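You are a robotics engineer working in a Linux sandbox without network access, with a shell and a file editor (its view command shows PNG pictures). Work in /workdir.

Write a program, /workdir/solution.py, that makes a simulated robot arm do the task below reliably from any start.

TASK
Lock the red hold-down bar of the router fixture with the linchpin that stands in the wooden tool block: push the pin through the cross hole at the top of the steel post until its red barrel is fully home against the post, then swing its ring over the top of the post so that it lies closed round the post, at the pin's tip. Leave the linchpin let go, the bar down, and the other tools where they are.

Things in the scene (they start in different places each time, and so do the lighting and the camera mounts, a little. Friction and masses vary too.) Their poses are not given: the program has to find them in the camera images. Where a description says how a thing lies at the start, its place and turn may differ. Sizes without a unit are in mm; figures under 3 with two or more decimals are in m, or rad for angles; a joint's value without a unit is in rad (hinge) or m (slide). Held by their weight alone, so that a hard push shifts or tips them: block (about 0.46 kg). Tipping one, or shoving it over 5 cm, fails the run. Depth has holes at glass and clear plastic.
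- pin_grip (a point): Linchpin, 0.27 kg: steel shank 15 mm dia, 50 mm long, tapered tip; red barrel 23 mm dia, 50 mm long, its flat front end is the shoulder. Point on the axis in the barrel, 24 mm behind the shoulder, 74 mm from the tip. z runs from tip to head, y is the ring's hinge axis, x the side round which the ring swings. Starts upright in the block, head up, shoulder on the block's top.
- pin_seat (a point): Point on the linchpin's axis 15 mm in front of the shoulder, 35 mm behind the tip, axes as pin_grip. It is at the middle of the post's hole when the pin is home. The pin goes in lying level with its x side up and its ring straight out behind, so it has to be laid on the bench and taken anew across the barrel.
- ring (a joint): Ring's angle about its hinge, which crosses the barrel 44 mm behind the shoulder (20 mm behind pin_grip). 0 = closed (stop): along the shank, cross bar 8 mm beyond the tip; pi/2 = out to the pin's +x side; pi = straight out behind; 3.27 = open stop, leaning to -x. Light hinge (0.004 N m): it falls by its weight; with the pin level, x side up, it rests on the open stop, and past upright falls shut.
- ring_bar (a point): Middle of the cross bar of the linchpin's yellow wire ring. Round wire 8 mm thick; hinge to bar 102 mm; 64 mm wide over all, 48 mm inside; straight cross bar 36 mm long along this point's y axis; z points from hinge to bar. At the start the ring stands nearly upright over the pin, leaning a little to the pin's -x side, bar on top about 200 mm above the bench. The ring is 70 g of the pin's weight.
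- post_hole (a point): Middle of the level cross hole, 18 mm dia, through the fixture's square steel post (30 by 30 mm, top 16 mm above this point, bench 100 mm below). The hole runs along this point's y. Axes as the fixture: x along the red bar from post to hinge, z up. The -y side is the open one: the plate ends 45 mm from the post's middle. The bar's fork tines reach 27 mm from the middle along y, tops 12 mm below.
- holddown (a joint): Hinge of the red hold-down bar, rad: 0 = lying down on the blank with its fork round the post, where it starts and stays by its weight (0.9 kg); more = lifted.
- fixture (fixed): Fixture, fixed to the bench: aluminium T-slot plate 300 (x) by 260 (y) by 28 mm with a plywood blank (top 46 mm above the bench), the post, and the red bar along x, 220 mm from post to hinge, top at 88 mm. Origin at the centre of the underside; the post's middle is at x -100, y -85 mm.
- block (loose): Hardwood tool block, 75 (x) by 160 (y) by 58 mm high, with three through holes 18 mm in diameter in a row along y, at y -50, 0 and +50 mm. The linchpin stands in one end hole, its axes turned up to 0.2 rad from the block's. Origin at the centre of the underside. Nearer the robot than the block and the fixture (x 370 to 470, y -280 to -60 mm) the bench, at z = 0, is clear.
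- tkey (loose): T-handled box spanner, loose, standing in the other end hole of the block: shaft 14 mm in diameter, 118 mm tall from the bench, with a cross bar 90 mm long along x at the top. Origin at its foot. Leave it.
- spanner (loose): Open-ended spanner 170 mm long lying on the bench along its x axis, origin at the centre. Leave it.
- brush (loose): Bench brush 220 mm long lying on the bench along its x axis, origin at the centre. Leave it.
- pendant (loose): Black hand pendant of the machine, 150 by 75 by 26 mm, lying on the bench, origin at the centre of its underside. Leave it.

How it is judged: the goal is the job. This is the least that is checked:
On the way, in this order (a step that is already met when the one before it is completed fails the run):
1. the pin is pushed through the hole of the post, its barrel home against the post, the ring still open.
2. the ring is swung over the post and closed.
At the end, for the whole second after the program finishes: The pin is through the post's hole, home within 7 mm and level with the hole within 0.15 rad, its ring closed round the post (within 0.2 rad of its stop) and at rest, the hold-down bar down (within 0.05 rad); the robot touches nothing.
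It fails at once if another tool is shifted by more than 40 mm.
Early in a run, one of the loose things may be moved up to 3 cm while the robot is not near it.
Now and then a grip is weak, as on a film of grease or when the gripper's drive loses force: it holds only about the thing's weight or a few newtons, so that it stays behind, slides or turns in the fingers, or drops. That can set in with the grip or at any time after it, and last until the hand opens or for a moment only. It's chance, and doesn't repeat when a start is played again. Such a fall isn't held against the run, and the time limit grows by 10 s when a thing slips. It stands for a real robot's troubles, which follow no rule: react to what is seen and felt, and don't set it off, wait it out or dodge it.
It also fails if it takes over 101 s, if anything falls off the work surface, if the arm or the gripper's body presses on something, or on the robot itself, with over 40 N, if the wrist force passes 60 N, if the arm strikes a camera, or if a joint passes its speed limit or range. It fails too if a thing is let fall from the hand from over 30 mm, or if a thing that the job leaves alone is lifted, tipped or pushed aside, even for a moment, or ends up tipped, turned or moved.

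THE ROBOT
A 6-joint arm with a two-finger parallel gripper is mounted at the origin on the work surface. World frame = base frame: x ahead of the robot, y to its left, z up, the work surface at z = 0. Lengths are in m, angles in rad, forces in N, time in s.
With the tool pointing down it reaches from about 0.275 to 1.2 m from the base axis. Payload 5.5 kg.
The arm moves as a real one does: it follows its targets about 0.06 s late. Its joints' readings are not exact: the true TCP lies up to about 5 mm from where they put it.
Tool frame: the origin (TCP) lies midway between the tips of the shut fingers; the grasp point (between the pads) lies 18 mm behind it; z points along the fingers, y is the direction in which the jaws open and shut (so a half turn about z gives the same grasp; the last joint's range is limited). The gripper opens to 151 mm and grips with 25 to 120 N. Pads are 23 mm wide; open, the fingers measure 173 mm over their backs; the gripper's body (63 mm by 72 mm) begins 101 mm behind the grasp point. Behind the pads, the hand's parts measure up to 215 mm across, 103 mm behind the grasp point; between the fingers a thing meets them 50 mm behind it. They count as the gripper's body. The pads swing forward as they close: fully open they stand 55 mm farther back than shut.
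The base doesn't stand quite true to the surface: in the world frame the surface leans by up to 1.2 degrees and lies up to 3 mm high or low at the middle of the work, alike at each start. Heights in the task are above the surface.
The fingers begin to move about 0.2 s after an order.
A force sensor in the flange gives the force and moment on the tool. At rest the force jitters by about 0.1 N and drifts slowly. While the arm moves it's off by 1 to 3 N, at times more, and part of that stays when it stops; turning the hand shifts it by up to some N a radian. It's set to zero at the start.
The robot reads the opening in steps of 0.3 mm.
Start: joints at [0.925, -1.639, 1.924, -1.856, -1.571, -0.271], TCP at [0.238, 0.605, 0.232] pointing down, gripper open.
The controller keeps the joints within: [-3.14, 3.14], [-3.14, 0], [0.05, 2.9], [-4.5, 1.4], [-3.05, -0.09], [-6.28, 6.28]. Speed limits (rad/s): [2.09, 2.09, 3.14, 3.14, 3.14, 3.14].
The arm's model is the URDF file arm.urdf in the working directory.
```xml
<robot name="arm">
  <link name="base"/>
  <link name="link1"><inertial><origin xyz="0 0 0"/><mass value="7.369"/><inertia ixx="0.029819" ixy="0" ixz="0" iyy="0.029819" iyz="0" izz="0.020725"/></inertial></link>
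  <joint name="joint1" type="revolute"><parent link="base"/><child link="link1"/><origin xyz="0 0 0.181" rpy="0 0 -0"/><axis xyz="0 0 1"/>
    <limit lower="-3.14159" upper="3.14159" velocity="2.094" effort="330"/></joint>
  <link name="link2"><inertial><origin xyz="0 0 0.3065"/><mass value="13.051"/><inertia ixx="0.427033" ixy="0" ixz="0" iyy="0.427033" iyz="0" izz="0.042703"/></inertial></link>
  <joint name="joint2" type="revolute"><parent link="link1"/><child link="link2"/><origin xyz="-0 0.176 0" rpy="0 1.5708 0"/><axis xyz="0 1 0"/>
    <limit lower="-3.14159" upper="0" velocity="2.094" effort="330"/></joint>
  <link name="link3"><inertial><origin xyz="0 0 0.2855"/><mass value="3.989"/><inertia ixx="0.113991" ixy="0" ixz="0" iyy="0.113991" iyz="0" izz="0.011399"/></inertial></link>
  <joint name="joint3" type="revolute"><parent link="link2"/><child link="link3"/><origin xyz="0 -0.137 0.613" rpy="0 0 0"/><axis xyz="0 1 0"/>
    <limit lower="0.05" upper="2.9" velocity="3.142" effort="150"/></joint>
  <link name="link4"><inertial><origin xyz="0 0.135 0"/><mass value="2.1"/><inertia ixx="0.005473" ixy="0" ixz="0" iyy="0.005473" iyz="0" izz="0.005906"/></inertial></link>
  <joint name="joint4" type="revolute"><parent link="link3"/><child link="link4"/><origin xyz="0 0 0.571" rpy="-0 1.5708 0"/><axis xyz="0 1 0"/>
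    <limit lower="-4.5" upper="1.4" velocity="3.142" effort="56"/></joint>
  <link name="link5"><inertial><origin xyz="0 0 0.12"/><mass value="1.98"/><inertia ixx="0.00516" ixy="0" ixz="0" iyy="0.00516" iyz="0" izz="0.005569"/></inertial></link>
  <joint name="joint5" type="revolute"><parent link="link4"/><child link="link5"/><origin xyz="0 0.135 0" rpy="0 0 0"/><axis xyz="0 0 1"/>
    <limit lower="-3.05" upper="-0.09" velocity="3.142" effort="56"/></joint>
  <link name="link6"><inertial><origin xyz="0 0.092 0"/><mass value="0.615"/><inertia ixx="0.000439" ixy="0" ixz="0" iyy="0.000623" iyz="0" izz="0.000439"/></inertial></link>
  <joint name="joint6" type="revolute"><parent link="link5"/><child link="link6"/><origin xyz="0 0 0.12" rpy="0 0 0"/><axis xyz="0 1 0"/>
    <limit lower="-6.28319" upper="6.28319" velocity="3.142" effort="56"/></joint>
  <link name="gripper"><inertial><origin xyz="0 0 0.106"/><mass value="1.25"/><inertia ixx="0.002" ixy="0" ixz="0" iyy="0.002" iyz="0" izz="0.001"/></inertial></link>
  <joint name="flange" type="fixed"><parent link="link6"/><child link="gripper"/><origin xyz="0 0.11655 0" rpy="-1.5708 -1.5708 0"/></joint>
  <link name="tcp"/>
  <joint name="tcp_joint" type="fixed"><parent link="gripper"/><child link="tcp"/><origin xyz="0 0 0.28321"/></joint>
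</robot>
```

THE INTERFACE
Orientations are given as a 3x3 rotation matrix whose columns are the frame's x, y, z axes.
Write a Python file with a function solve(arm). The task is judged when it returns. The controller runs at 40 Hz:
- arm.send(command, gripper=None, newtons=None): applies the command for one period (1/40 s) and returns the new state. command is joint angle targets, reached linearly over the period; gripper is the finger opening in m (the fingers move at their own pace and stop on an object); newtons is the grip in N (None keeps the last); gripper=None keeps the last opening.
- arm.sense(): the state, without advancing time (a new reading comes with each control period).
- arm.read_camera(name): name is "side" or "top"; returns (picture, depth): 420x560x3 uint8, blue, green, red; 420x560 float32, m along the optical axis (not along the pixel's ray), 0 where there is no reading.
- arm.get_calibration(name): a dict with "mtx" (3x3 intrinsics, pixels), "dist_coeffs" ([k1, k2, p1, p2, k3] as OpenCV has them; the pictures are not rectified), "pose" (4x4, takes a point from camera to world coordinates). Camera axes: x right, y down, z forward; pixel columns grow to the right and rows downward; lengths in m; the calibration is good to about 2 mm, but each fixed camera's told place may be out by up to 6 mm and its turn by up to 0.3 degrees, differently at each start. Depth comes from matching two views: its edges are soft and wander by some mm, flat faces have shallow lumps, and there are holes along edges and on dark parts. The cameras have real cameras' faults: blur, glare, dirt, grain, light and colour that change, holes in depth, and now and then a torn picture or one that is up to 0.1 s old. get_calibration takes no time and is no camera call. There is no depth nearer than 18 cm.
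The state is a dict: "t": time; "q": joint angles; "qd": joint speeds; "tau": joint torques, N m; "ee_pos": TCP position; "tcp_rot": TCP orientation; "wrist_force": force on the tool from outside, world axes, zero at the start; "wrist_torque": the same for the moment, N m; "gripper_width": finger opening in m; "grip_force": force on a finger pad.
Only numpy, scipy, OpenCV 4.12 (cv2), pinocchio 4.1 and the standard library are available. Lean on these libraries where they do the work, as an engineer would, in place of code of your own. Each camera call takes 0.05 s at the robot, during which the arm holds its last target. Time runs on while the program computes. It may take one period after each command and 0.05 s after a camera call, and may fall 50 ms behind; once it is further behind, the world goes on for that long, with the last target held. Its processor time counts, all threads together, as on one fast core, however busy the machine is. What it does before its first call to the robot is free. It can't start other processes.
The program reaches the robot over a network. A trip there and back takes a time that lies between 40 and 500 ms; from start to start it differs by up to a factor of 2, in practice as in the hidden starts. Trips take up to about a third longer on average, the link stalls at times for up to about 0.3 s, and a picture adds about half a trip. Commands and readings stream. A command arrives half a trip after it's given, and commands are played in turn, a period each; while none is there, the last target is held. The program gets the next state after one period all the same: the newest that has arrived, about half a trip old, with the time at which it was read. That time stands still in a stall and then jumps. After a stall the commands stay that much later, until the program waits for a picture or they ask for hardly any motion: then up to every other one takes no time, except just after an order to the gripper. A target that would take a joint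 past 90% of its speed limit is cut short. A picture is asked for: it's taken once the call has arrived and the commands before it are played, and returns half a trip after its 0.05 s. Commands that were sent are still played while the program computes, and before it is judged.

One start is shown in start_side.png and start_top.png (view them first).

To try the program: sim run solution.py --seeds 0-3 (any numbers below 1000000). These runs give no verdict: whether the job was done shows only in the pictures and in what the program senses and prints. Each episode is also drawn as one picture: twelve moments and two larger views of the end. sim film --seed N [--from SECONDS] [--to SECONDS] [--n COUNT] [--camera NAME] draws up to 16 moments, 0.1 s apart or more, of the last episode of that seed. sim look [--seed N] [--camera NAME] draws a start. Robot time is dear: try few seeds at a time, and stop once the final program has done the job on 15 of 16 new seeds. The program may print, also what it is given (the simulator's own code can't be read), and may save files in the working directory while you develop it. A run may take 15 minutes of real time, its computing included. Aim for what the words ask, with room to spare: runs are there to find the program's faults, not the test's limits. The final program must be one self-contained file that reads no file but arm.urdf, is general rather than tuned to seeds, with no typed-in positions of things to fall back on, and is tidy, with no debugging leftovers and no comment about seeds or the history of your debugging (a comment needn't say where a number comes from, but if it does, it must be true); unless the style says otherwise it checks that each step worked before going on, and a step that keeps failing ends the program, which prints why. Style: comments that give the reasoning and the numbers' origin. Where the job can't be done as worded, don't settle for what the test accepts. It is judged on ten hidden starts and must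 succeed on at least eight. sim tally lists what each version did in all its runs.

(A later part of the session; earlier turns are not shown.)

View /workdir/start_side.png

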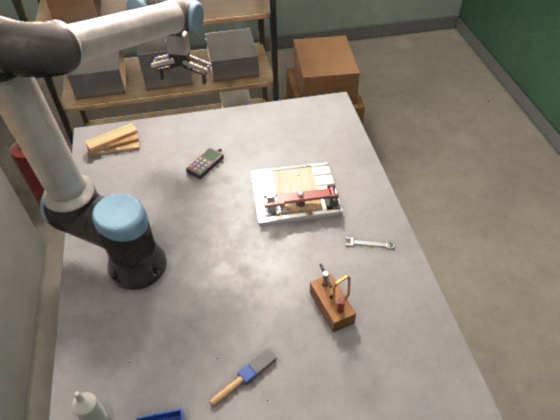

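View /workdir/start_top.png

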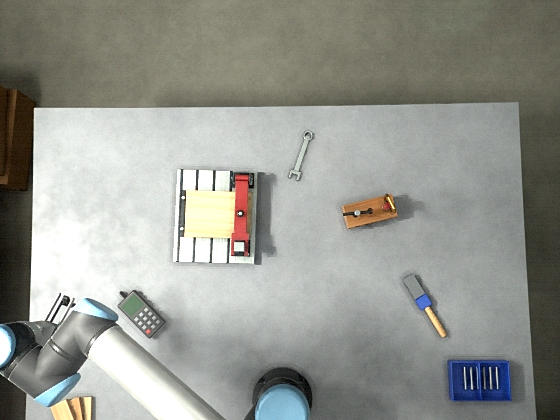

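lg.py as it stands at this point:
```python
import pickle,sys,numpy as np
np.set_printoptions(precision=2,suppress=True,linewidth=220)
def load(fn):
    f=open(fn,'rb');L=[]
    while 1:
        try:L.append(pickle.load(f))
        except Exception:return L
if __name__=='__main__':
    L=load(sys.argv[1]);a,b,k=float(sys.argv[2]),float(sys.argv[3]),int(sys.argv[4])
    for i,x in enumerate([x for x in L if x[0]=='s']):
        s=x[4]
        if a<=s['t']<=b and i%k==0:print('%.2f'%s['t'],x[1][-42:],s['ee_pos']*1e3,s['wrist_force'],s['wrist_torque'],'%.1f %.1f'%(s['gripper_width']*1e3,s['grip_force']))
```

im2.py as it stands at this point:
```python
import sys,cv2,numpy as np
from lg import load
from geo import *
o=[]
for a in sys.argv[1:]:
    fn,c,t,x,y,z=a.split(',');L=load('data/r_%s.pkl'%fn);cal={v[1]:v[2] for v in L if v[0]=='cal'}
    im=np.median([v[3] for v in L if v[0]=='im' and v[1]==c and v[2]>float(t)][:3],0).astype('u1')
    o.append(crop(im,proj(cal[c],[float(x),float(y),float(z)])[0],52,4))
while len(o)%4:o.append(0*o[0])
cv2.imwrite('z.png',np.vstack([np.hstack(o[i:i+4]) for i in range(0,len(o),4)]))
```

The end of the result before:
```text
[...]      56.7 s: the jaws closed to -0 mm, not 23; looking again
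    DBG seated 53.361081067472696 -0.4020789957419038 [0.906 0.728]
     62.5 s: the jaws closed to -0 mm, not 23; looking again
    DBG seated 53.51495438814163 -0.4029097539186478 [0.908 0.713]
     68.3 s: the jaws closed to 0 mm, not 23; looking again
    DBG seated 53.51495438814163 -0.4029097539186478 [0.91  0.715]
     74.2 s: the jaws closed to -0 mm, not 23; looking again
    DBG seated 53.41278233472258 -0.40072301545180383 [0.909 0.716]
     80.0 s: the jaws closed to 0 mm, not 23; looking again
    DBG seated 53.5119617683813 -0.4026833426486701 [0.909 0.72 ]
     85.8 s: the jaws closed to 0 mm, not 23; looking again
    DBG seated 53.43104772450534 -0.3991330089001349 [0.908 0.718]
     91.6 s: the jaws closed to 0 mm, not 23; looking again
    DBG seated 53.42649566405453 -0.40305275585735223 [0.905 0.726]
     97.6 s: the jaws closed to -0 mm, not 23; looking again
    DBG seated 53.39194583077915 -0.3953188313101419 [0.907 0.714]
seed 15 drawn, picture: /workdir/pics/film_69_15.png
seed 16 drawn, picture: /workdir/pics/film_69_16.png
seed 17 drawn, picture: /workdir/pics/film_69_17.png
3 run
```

```bash
cd /workdir; python3 lg.py data/r_3292676489.pkl 43 68 8|cut -c1-150; sim film --seed 16 --from 56 --to 67.2 --n 16;  python3 im2.py 3292657984,top,45,.44,.04,0 3292657984,side,45,.44,.04,0.1 3292676489,side,36,.29,-.17,.13 3292670231,side,33,.36,-.17,.13 2>&1 | tail -1
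```

```bash
cd /workdir; python3 im2.py 3292657984,top,45,.44,.04,0 3292676489,side,36,.29,-.17,.13 3292670231,side,33,.36,-.17,.13; ls -t pics | head -3
```

View /workdir/z.png

```text
43.77 check_in_hand/put_back/move/follow/step [ 270.55 -167.7   168.64] [ 3.77  5.58 -2.65] [ 0.25 -0.17  0.03] 17.7 72.0
43.97 check_in_hand/put_back/move/follow/step [ 270.54 -167.7   167.7 ] [ 3.69  5.68 -2.88] [ 0.28 -0.18  0.04] 17.7 72.0
44.17 check_in_hand/put_back/move/follow/step [ 270.97 -169.99  167.66] [ 2.53  6.42 -2.43] [ 0.43 -0.15  0.05] 17.7 72.0
44.36 check_in_hand/put_back/move/follow/step [ 273.6  -184.65  167.87] [ 2.39  6.39 -3.58] [ 0.41 -0.11  0.08] 17.7 72.1
44.56 check_in_hand/put_back/move/follow/step [ 278.84 -214.05  168.25] [ 3.97  3.28 -2.48] [ 0.21 -0.18  0.06] 17.7 72.1
44.62 check_in_hand/put_back/move/follow/step [ 280.86 -225.43  168.4 ] [ 1.89  3.82 -1.07] [ 0.16 -0.15  0.1 ] 17.7 72.1
44.97 check_in_hand/put_back/move/follow/step [ 285.28 -250.49  168.6 ] [ 2.13  2.99 -2.27] [ 0.3  -0.02  0.1 ] 17.7 72.1
45.17 check_in_hand/put_back/move/follow/step [ 288.8  -269.95  168.98] [ 2.29  1.19 -1.59] [-0.14 -0.14  0.05] 17.7 72.3
45.36 check_in_hand/put_back/move/follow/step [ 290.45 -279.38  169.  ] [ 1.38 -0.22 -2.29] [-0.08 -0.11  0.03] 17.7 72.3
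45.57 check_in_hand/put_back/move/follow/step [ 290.64 -280.46  164.67] [ 1.19 -0.69  0.34] [-0.1  -0.09  0.03] 17.7 72.3
45.76 advance/check_in_hand/put_back/follow/step [ 290.51 -280.76  136.68] [ 0.21 -0.27 -1.85] [ 0.45 -0.07  0.02] 17.7 72.2
45.97 advance/check_in_hand/put_back/follow/step [ 290.07 -279.87  107.74] [ 1.23  0.14 -3.47] [ 0.99 -0.08  0.01] 17.7 72.4
46.17 advance/check_in_hand/put_back/follow/step [ 290.28 -279.95  105.51] [ 0.66 -0.65 -0.76] [ 0.77 -0.08  0.02] 17.7 72.4
46.37 advance/check_in_hand/put_back/follow/step [ 290.3  -274.37  104.94] [ 0.48 -1.14 -1.6 ] [ 0.71 -0.07  0.01] 17.7 72.4
46.56 advance/check_in_hand/put_back/follow/step [ 290.28 -260.31  103.14] [ 1.11 -0.56 -0.69] [ 0.72 -0.07  0.02] 17.7 72.4
46.77 advance/check_in_hand/put_back/follow/step [ 290.26 -235.42   99.96] [ 0.91 -0.39 -1.38] [ 0.73 -0.08  0.01] 17.7 72.4
46.97 advance/check_in_hand/put_back/follow/step [ 290.38 -205.1    94.69] [1.59 0.7  2.27] [ 0.72 -0.07  0.02] 17.7 72.5
47.17 advance/check_in_hand/put_back/follow/step [ 290.31 -172.54   81.54] [ 1.7  -0.42  1.2 ] [ 0.69 -0.07  0.02] 17.7 71.9
47.36 advance/check_in_hand/put_back/follow/step [ 290.11 -143.93   58.92] [ 0.94 -1.1  -0.85] [ 0.82 -0.06  0.  ] 17.7 71.9
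47.57 advance/check_in_hand/put_back/follow/step [ 290.02 -120.1    39.18] [ 1.32 -0.28 -0.76] [ 0.83 -0.1   0.04] 17.7 71.9
47.77 run/advance/check_in_hand/put_back/open_to [ 289.89 -106.6    27.96] [ 1.24 -1.48 -1.3 ] [ 0.81 -0.07 -0.  ] 17.7 71.9
47.96 run/advance/check_in_hand/put_back/open_to [ 289.9  -102.03   24.18] [ 0.79 -0.54 -0.49] [ 0.78 -0.06  0.01] 17.7 71.9
48.17 run/advance/check_in_hand/put_back/open_to [ 289.94 -101.74   23.95] [ 0.73 -0.3  -0.14] [ 0.78 -0.06  0.01] 17.7 71.9
48.36 run/advance/check_in_hand/put_back/open_to [ 290.07 -101.88   24.13] [ 1.01 -0.35  1.71] [ 0.62 -0.09  0.01] 41.2 0.0
48.56 solve/solve/solve/run/open_to [ 290.09 -101.89   24.15] [ 1.06 -0.52  1.54] [ 0.63 -0.09  0.02] 46.1 0.0
48.77 solve/solve/solve/run/open_to [ 290.08 -101.89   24.15] [ 1.04 -0.5   1.84] [ 0.63 -0.08  0.02] 46.1 0.0
48.97 solve/solve/solve/run/open_to [ 290.1  -101.9    24.17] [ 1.25 -0.32  1.73] [ 0.62 -0.08  0.02] 65.0 0.0
49.16 advance/look_from_above/move/follow/step [ 290.1  -101.9    24.17] [ 1.07 -0.1   1.83] [ 0.63 -0.08  0.02] 65.2 0.0
49.37 advance/look_from_above/move/follow/step [ 289.59 -101.4    30.11] [ 1.69 -0.87 -3.18] [ 0.77 -0.08  0.03] 65.2 0.0
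49.57 advance/look_from_above/move/follow/step [ 290.08 -100.82   90.28] [ 1.7   0.18 -0.4 ] [ 0.64 -0.09  0.02] 65.2 0.0
49.77 advance/look_from_above/move/follow/step [ 291.19 -100.67  157.78] [1.   0.62 3.65] [ 0.56 -0.05  0.04] 65.2 0.0
49.96 advance/look_from_above/move/follow/step [290.76 -99.52 167.51] [ 1.39 -0.79  0.2 ] [ 0.57 -0.07  0.02] 65.2 0.0
50.16 advance/look_from_above/move/follow/step [289.72 -82.04 171.51] [ 0.66 -1.88 -0.01] [ 0.37 -0.08  0.03] 65.2 0.0
50.37 advance/look_from_above/move/follow/step [287.34 -25.85 186.36] [ 1.83 -3.55  1.47] [ 0.31 -0.12  0.03] 65.2 0.0
50.56 advance/look_from_above/move/follow/step [283.82  57.02 208.41] [2.55 0.52 0.43] [ 0.33 -0.09  0.04] 65.2 0.0
50.77 advance/look_from_above/move/follow/step [279.15 161.43 236.18] [ 1.63 -0.15  0.75] [ 0.34 -0.05  0.02] 65.2 0.0
50.97 advance/look_from_above/move/follow/step [274.93 251.12 259.82] [1.84 0.32 0.62] [ 0.37 -0.08  0.04] 65.2 0.0
51.16 advance/look_from_above/move/follow/step [272.25 308.4  274.85] [0.85 2.08 1.12] [ 0.36 -0.06  0.03] 65.2 0.0
52.39 advance/turn_over/move/follow/step [271.05 333.65 281.42] [ 1.79 -0.49  0.09] [ 0.02 -0.1   0.03] 65.2 0.0
52.58 advance/turn_over/move/follow/step [271.07 333.44 281.39] [1.42 0.01 0.09] [ 0.03 -0.07  0.03] 66.7 0.0
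52.78 advance/turn_over/move/follow/step [271.13 331.3  281.04] [1.04 0.8  0.58] [ 0.07 -0.05  0.02] 80.0 0.0
52.98 advance/turn_over/move/follow/step [271.32 325.2  280.09] [ 0.66  0.55 -0.18] [ 0.1  -0.05  0.03] 80.0 0.0
53.19 advance/turn_over/move/follow/step [271.73 312.97 278.2 ] [ 1.84  1.6  -0.41] [ 0.   -0.08  0.06] 80.0 0.0
53.39 advance/turn_over/move/follow/step [272.33 294.6  275.33] [0.66 2.43 0.33] [-0.11 -0.07  0.03] 80.0 0.0
53.58 advance/turn_over/move/follow/step [273.11 270.89 271.71] [ 1.22  0.72 -0.54] [-0.23 -0.05  0.05] 80.0 0.0
53.79 advance/turn_over/move/follow/step [274.16 238.69 266.73] [ 2.15  2.1  -0.7 ] [-0.41 -0.06  0.05] 80.0 0.0
53.98 advance/turn_over/move/follow/step [275.32 203.92 261.33] [ 2.41  0.9  -0.8 ] [-0.64 -0.08  0.05] 80.0 0.0
54.19 advance/turn_over/move/follow/step [276.83 161.69 254.76] [ 0.8   1.41 -1.09] [-0.88 -0.03  0.05] 80.0 0.0
54.39 advance/turn_over/move/follow/step [278.42 118.21 247.99] [ 1.21  2.05 -0.62] [-1.14 -0.05  0.04] 80.0 0.0
54.59 advance/turn_over/move/follow/step [279.98  73.49 241.09] [ 1.35  1.72 -0.23] [-1.4  -0.03  0.05] 80.0 0.0
54.79 advance/turn_over/move/follow/step [281.46  29.1  234.21] [ 0.73  3.12 -1.26] [-1.65 -0.02  0.04] 80.0 0.0
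54.99 advance/turn_over/move/follow/step [282.84 -13.31 227.62] [ 0.91  2.95 -2.47] [-1.84 -0.01  0.05] 80.0 0.0
55.19 advance/turn_over/move/follow/step [284.15 -52.39 221.54] [ 0.67  3.33 -2.42] [-2.04  0.    0.05] 80.0 0.0
55.38 advance/turn_over/move/follow/step [285.26 -85.46 216.39] [ 1.47  2.35 -1.86] [-2.19 -0.    0.06] 80.0 0.0
55.59 advance/turn_over/move/follow/step [ 286.26 -115.45  211.71] [ 1.5   2.21 -3.12] [-2.34 -0.04  0.04] 80.0 0.0
55.78 advance/turn_over/move/follow/step [ 286.98 -137.01  208.34] [ 0.94  2.97 -2.41] [-2.4  -0.02  0.06] 80.0 0.0
55.99 advance/turn_over/move/follow/step [ 287.55 -153.64  205.75] [ 1.35  2.93 -2.52] [-2.46 -0.01  0.06] 80.0 0.0
56.18 advance/turn_over/move/follow/step [ 287.87 -163.01  204.29] [ 0.73  3.53 -2.71] [-2.5   0.    0.06] 80.0 0.0
56.39 advance/turn_over/move/follow/step [ 288.02 -167.8   203.55] [ 1.41  3.57 -2.71] [-2.49 -0.    0.06] 80.0 0.0
56.59 advance/turn_over/move/follow/step [ 288.08 -168.91  203.39] [ 1.52  4.15 -2.55] [-2.47 -0.01  0.05] 80.0 0.0
56.79 advance/turn_over/move/follow/step [ 288.16 -169.5   193.7 ] [1.54 3.69 1.69] [-1.98  0.01  0.05] 80.0 0.0
56.99 advance/turn_over/move/follow/step [ 287.95 -170.48  128.25] [ 1.86  2.8  -0.17] [-2.41 -0.01  0.06] 80.0 0.0
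57.19 advance/turn_over/move/follow/step [ 287.37 -170.23   57.45] [ 1.22  4.29 -5.97] [-2.95 -0.02  0.05] 80.0 0.0
57.39 advance/turn_over/move/follow/step [ 287.4  -170.67   43.06] [ 1.46  3.13 -1.37] [-2.44 -0.02  0.03] 80.0 0.0
57.58 advance/turn_over/move/follow/step [ 287.48 -171.27   33.77] [ 1.27  2.83 -1.63] [-2.43 -0.01  0.05] 80.0 0.0
57.78 run/advance/turn_over/touch/settle [ 287.34 -171.15   18.27] [ 1.41  2.99 -2.9 ] [-2.62 -0.01  0.03] 80.0 0.0
57.99 run/advance/turn_over/touch/wrench [ 287.36 -171.28   16.07] [ 1.41  3.35 -1.34] [-2.48 -0.01  0.05] 80.0 0.0
58.18 run/advance/turn_over/touch/step [ 287.37 -171.33   16.03] [ 1.23  3.14 -1.03] [-2.47 -0.02  0.04] 80.0 0.0
58.39 run/advance/turn_over/touch/step [ 287.37 -171.33   15.06] [ 2.03  2.78 -1.22] [-2.49 -0.05  0.01] 80.0 0.0
58.58 run/advance/turn_over/touch/step [ 287.36 -171.32   14.17] [ 1.5   3.02 -1.68] [-2.5  -0.02  0.02] 80.0 0.0
58.79 run/advance/turn_over/touch/step [ 287.36 -171.36   13.21] [ 1.37  3.08 -1.72] [-2.5  -0.03  0.04] 80.0 0.0
58.99 run/advance/turn_over/touch/step [ 287.36 -171.38   12.27] [ 1.76  3.41 -1.83] [-2.48 -0.04  0.04] 80.0 0.0
59.19 run/advance/turn_over/touch/step [ 287.35 -171.38   11.34] [ 1.5   3.1  -1.97] [-2.49 -0.02  0.04] 80.0 0.0
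59.39 run/advance/turn_over/touch/step [ 287.35 -171.39   10.42] [ 1.42  3.05 -2.26] [-2.49 -0.02  0.03] 80.0 0.0
59.59 solve/run/advance/turn_over/touch [ 287.35 -171.38    9.57] [1.2  2.7  2.49] [-1.16 -0.1   0.09] 80.0 2.4
59.79 advance/turn_over/move/follow/step [ 287.38 -171.47   11.13] [ 0.82  3.47 -1.92] [-2.44  0.01  0.06] 80.0 0.0
59.99 solve/run/advance/turn_over/grip [ 287.34 -171.35   11.53] [ 0.92  3.52 -3.04] [-2.53  0.03  0.06] 80.0 0.0
60.19 solve/run/advance/turn_over/grip [ 287.37 -171.38   12.77] [ 1.26  3.49 -2.78] [-2.49  0.01  0.05] 80.0 0.0
60.38 solve/run/advance/turn_over/grip [ 287.39 -171.41   12.76] [ 0.89  3.76 -2.81] [-2.45  0.05  0.12] 68.4 0.0
60.58 solve/run/advance/turn_over/grip [ 287.45 -171.4    13.33] [ 1.36  1.52 16.55] [3.06 0.18 0.13] 58.3 104.7
60.79 advance/turn_over/carry_ring/follow/step [ 287.44 -171.38   13.33] [ 1.3   1.58 16.55] [3.05 0.17 0.12] 58.3 104.7
60.98 advance/turn_over/carry_ring/follow/step [ 287.38 -171.42   13.87] [ 1.24  3.71 -4.54] [-2.75 -0.02 -0.02] 58.0 107.0
61.19 advance/turn_over/carry_ring/follow/step [ 287.33 -171.84   22.61] [ 0.45  2.48 -4.83] [-3.09  0.05  0.09] 58.0 107.3
61.38 advance/turn_over/carry_ring/follow/step [ 287.42 -172.33   41.95] [ 0.93  1.98 -4.95] [-2.77 -0.02  0.06] 58.0 107.4
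61.59 advance/turn_over/carry_ring/follow/step [ 287.58 -171.09   73.37] [ 0.74  1.03 -4.02] [-2.01 -0.01  0.04] 58.0 107.4
61.79 advance/turn_over/carry_ring/follow/step [ 287.72 -166.86  107.9 ] [ 1.87  0.71 -3.  ] [-1.04 -0.07  0.02] 58.0 107.3
61.99 advance/turn_over/carry_ring/follow/step [ 287.76 -160.24  139.41] [ 0.66 -0.47 -1.9 ] [-0.11 -0.05  0.01] 58.0 107.5
62.19 advance/turn_over/carry_ring/follow/step [ 287.8  -153.68  162.44] [ 1.81  1.65 -1.59] [ 0.62 -0.08  0.03] 58.0 107.4
62.39 advance/turn_over/carry_ring/follow/step [ 287.93 -149.57  174.11] [ 1.85 -0.98 -1.73] [ 0.79 -0.07  0.04] 58.0 107.5
62.59 advance/turn_over/carry_ring/follow/step [ 287.86 -148.37  177.94] [ 1.76 -0.08 -1.42] [ 1.09 -0.08  0.04] 58.0 107.4
62.78 advance/turn_over/carry_ring/follow/step [ 287.87 -148.37  178.14] [ 1.32 -0.5  -1.55] [ 1.01 -0.07  0.02] 58.0 107.5
62.99 advance/turn_over/carry_ring/follow/step [ 288.5  -147.98  178.15] [ 1.38 -0.64 -1.61] [ 1.01 -0.05  0.02] 58.0 107.5
63.18 advance/turn_over/carry_ring/follow/step [ 290.24 -146.73  178.14] [ 1.34 -0.43 -1.53] [ 1.03 -0.    0.03] 58.0 107.5
63.38 advance/turn_over/carry_ring/follow/step [ 293.54 -144.03  178.1 ] [ 1.79 -0.64 -2.08] [1.03 0.11 0.06] 58.0 107.5
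63.58 advance/turn_over/carry_ring/follow/step [ 298.31 -139.27  178.06] [2.69 0.35 0.12] [0.96 0.24 0.06] 58.0 107.5
63.78 advance/turn_over/carry_ring/follow/step [ 303.98 -131.78  177.97] [ 3.85  1.9  -2.24] [0.9  0.45 0.09] 58.0 107.5
63.99 advance/turn_over/carry_ring/follow/step [ 309.75 -120.76  177.89] [ 3.49  3.32 -1.04] [0.73 0.66 0.09] 58.0 107.5
64.19 advance/turn_over/carry_ring/follow/step [ 313.74 -107.52  177.81] [ 3.78  4.85 -2.52] [0.5  0.82 0.1 ] 58.0 107.5
64.38 advance/turn_over/carry_ring/follow/step [315.13 -93.42 177.81] [ 2.76  5.75 -1.89] [0.21 0.9  0.08] 58.0 107.5
64.59 advance/turn_over/carry_ring/follow/step [313.48 -78.23 177.75] [3.58 7.41 0.12] [-0.07  0.82  0.03] 58.0 107.5
64.79 advance/turn_over/carry_ring/follow/step [309.45 -65.55 177.71] [ 1.09  6.42 -1.06] [-0.31  0.72  0.02] 58.0 107.5
64.98 advance/turn_over/carry_ring/follow/step [304.42 -56.17 177.69] [ 0.8   9.04 -1.59] [-0.49  0.53 -0.03] 58.0 107.5
65.19 advance/turn_over/carry_ring/follow/step [299.09 -49.17 177.69] [ 0.14  8.79 -1.33] [-0.61  0.35 -0.07] 58.0 107.5
65.38 advance/turn_over/carry_ring/follow/step [295.11 -45.16 177.7 ] [-0.05  7.74 -1.39] [-0.66  0.19 -0.1 ] 58.0 107.5
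65.59 advance/turn_over/carry_ring/follow/step [292.27 -42.79 177.71] [-1.4   8.27 -1.22] [-0.65  0.14 -0.11] 58.0 107.5
65.79 advance/turn_over/carry_ring/follow/step [290.95 -41.82 177.72] [-1.5   7.96 -1.68] [-0.69  0.08 -0.12] 58.0 107.5
65.99 advance/turn_over/carry_ring/follow/step [290.59 -41.58 177.73] [-1.68  8.3  -1.66] [-0.68  0.07 -0.13] 58.0 107.5
66.18 advance/turn_over/carry_ring/follow/step [290.57 -42.28 178.06] [-1.9  11.84 -0.91] [-0.28  0.09 -0.13] 58.0 107.5
66.38 advance/turn_over/carry_ring/follow/step [290.68 -51.84 179.76] [-2.73  9.75  1.91] [-1.35  0.12 -0.1 ] 58.0 107.4
66.59 advance/turn_over/carry_ring/follow/step [290.69 -67.91 177.71] [-2.88  6.01 -0.01] [-3.17  0.11 -0.06] 58.0 107.3
66.79 advance/turn_over/carry_ring/follow/step [290.58 -73.78 175.23] [-2.28  7.19  0.13] [-3.37  0.12 -0.05] 58.0 107.3
66.98 advance/turn_over/carry_ring/follow/step [290.62 -78.23 172.35] [-1.79 10.23  2.67] [-2.71  0.12 -0.07] 58.0 107.5
picture: /workdir/pics/part_2_16.png
```

```text
part_2_16.png
film_69_17.png
film_69_16.png
```

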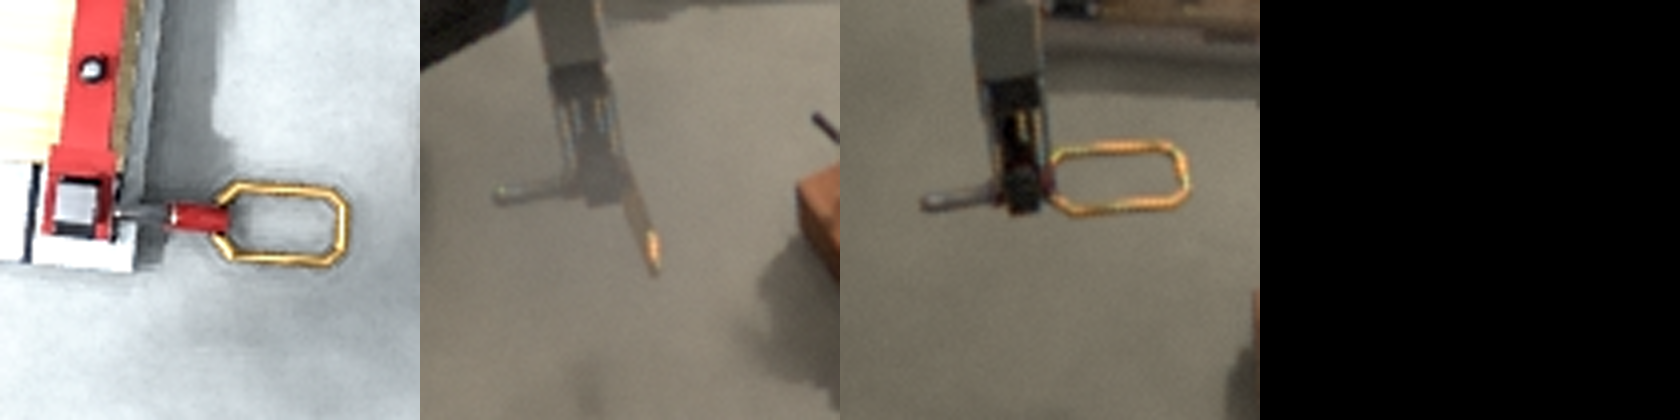

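```bash
cd /workdir; python3 - <<'E'
from lg import load
import numpy as np
L=[x for x in load('data/r_3292676489.pkl') if x[0]=='s']
for x in L[::20]:
    if 51<x[4]['t']<57.5 or 26<x[4]['t']<44:print('%.1f'%x[4]['t'],x[1][-45:],x[2])
E
sed -n '/^class Job/,$p' solution.py | sed -n '/def turn_over/,/def barrel_pose/p'
```

```text
26.3 advance/look_from_above/move/follow/step [-1.36 -1.56  2.05 -1.2  -1.42 -3.  ]
26.8 advance/look_from_above/move/follow/step [-1.36 -1.61  2.07 -1.21 -1.41 -2.99]
27.3 advance/look_from_above/move/follow/step [-1.33 -1.77  2.16 -1.23 -1.41 -2.96]
27.8 advance/look_from_above/move/follow/step [-1.24 -2.04  2.26 -1.21 -1.39 -2.87]
28.3 advance/look_from_above/move/follow/step [-1.01 -2.35  2.32 -1.17 -1.35 -2.62]
28.8 advance/look_from_above/move/follow/step [-0.42 -2.42  2.31 -1.35 -1.35 -2.01]
29.3 advance/look_from_above/move/follow/step [ 0.15 -2.25  2.24 -1.57 -1.47 -1.42]
29.8 advance/look_from_above/move/follow/step [ 0.41 -2.11  2.16 -1.62 -1.56 -1.16]
30.3 advance/look_from_above/move/follow/step [ 0.48 -2.07  2.13 -1.63 -1.58 -1.09]
32.5 advance/take_barrel/move/follow/step [ 0.47 -2.08  2.14 -1.63 -1.58 -1.1 ]
33.0 advance/take_barrel/move/follow/step [ 0.21 -2.22  2.24 -1.58 -1.58 -1.36]
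33.5 advance/take_barrel/move/follow/step [-0.47 -2.43  2.37 -1.52 -1.58 -2.04]
34.0 advance/take_barrel/move/follow/step [-0.97 -2.37  2.42 -1.63 -1.58 -2.53]
34.5 advance/take_barrel/move/follow/step [-1.06 -2.3   2.43 -1.7  -1.58 -2.63]
35.0 advance/take_barrel/move/follow/step [-1.06 -2.23  2.6  -1.94 -1.58 -2.63]
35.5 advance/take_barrel/move/follow/step [-1.06 -2.18  2.65 -2.05 -1.58 -2.63]
36.0 run/advance/take_barrel/touch/settle [-1.06 -2.15  2.68 -2.11 -1.58 -2.63]
36.5 run/advance/take_barrel/touch/step [-1.06 -2.15  2.68 -2.11 -1.58 -2.63]
37.0 run/advance/take_barrel/touch/step [-1.06 -2.15  2.68 -2.11 -1.58 -2.63]
37.5 run/advance/take_barrel/touch/step [-1.06 -2.14  2.68 -2.12 -1.58 -2.63]
38.0 run/advance/take_barrel/touch/step [-1.06 -2.14  2.69 -2.12 -1.58 -2.63]
38.5 run/advance/take_barrel/touch/step [-1.07 -2.14  2.69 -2.13 -1.58 -2.63]
39.0 take_barrel/shift/move/follow/step [-1.06 -2.15  2.68 -2.11 -1.58 -2.63]
39.5 solve/run/advance/take_barrel/grip [-1.06 -2.15  2.68 -2.11 -1.58 -2.63]
39.9 take_barrel/shift/move/follow/step [-1.06 -2.17  2.66 -2.07 -1.58 -2.63]
40.5 advance/take_barrel/move/follow/step [-1.06 -2.18  2.66 -2.06 -1.58 -2.63]
41.0 advance/take_barrel/move/follow/step [-1.06 -2.28  2.51 -1.81 -1.58 -2.63]
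41.5 advance/check_in_hand/move/follow/step [-1.06 -2.3   2.43 -1.7  -1.58 -2.63]
42.0 advance/check_in_hand/move/follow/step [-1.08 -2.32  2.43 -1.69 -1.58 -3.3 ]
42.5 advance/check_in_hand/move/follow/step [-1.12 -2.33  2.43 -1.68 -1.58 -4.2 ]
43.9 check_in_hand/put_back/move/follow/step [-1.12 -2.33  2.43 -1.68 -1.58 -4.26]
52.4 advance/turn_over/move/follow/step [ 0.48 -2.07  2.13 -1.63 -1.58 -1.09]
52.9 advance/turn_over/move/follow/step [ 0.43 -2.1   2.16 -1.63 -1.56 -1.14]
53.4 advance/turn_over/move/follow/step [ 0.19 -2.24  2.23 -1.58 -1.47 -1.38]
53.9 advance/turn_over/move/follow/step [-0.37 -2.41  2.29 -1.35 -1.32 -1.96]
54.4 advance/turn_over/move/follow/step [-0.98 -2.36  2.3  -1.11 -1.32 -2.6 ]
54.9 advance/turn_over/move/follow/step [-1.23 -2.07  2.27 -1.11 -1.36 -2.87]
55.4 advance/turn_over/move/follow/step [-1.31 -1.8   2.18 -1.12 -1.38 -2.97]
55.9 advance/turn_over/move/follow/step [-1.34 -1.66  2.12 -1.11 -1.39 -3.  ]
56.4 advance/turn_over/move/follow/step [-1.35 -1.63  2.1  -1.11 -1.4  -3.01]
56.9 advance/turn_over/move/follow/step [-1.35 -1.5   2.21 -1.34 -1.4  -3.01]
57.4 advance/turn_over/move/follow/step [-1.35 -1.42  2.25 -1.47 -1.4  -3.01]
    def turn_over(self, pin):
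        """Turn a fallen pin's ring over to the other side: that opens it, or brings the x side up."""
        robot, lean = self.robot, deg(35)
        pin = Pin(pin.hinge, wrap(pin.yaw + np.pi * (pin.ring > UPRIGHT)), 0.0, 0.0)
        # The hand must lean far out beyond the cross bar, for which there is room only along y.
        beyond = pin.hinge - heading(pin.yaw) * 0.33
        if abs(np.sin(pin.yaw)) < 0.8 or self.post.distance_from(pin.hinge, beyond) < 0.07:
            raise GiveUp("the pin lies so that the hand has no room to turn it over")
        self.twist = robot.nearest_twist(pin.yaw, (0.0, np.pi))
        jaws = RING_WIDTH + 0.016
        # Only the pads' lower corners can reach the wire: find the bench with them.
        pin.hinge = pin.hinge * [1, 1, 0] + UP * (0.012 * np.sin(lean) + PAD_HALF * np.cos(lean))
        position, rotation = self.ring_pose(pin, lean)
        swing = (pad_setback(jaws) - pad_setback(RING_WIDTH)) * np.sin(lean)
        robot.open_to(jaws, wait=False)
        robot.move(position + UP * (CARRY_Z + 0.03), rotation)
        robot.move(position + UP * 0.03)
        robot.move(position + UP * (0.005 - swing), speed=0.05)
        contact = robot.touch(-UP, 0.012, 0.001, robot.finger_touches)
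        if contact is None:
            raise StepFailed("no bench under the ring")
        pin.hinge = pin.hinge + UP * (contact[2] + swing + 0.0007 - position[2])
        robot.move(self.ring_pose(pin, lean)[0])
        robot.grip(RING_WIDTH, 100)

        # The wire lies about 9 mm below the middle of the pads: `raised` allows for it.
        pin = self.carry_ring(pin, lean, 0.15, ring=deg(70), hinge=pin.hinge + UP * 0.115)
        yaw = -np.pi / 2        # the hand ends leaning away from the fixture
        spot, ahead = self.lay_spot, heading(yaw)
        pin = self.carry_ring(pin, lean, 0.2, yaw=yaw, hinge=spot - ahead * 0.1 + UP * 0.12)
        pin = self.carry_ring(pin, lean, 0.2, ring=deg(110), hinge=spot - ahead * 0.1 + UP * 0.11)
        pin = self.carry_ring(pin, lean, 0.12, hinge=spot - ahead * 0.03 + UP * 0.06)
        pin = self.carry_ring(pin, lean, 0.08, ring=deg(115), hinge=spot + UP * 0.002)
        # The hand can lean no further. Let the ring turn between the pads for the rest of the way.
        robot.loosen()
        start, rotation = robot.target()

        def path(u):
            ring = pin.ring + u * (deg(160) - pin.ring)
            arc = replace(pin, ring=ring).on_ring(RING_GRIP) - pin.on_ring(RING_GRIP)
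            return start + arc + ahead * 0.015 * u, rotation
        robot.follow(path, speed=0.04)
        self.release_ring()
        self.x_up = None
        self.log("pin turned over")

    # ---- handling the pin by its barrel

    def barrel_pose(self, pin):
```

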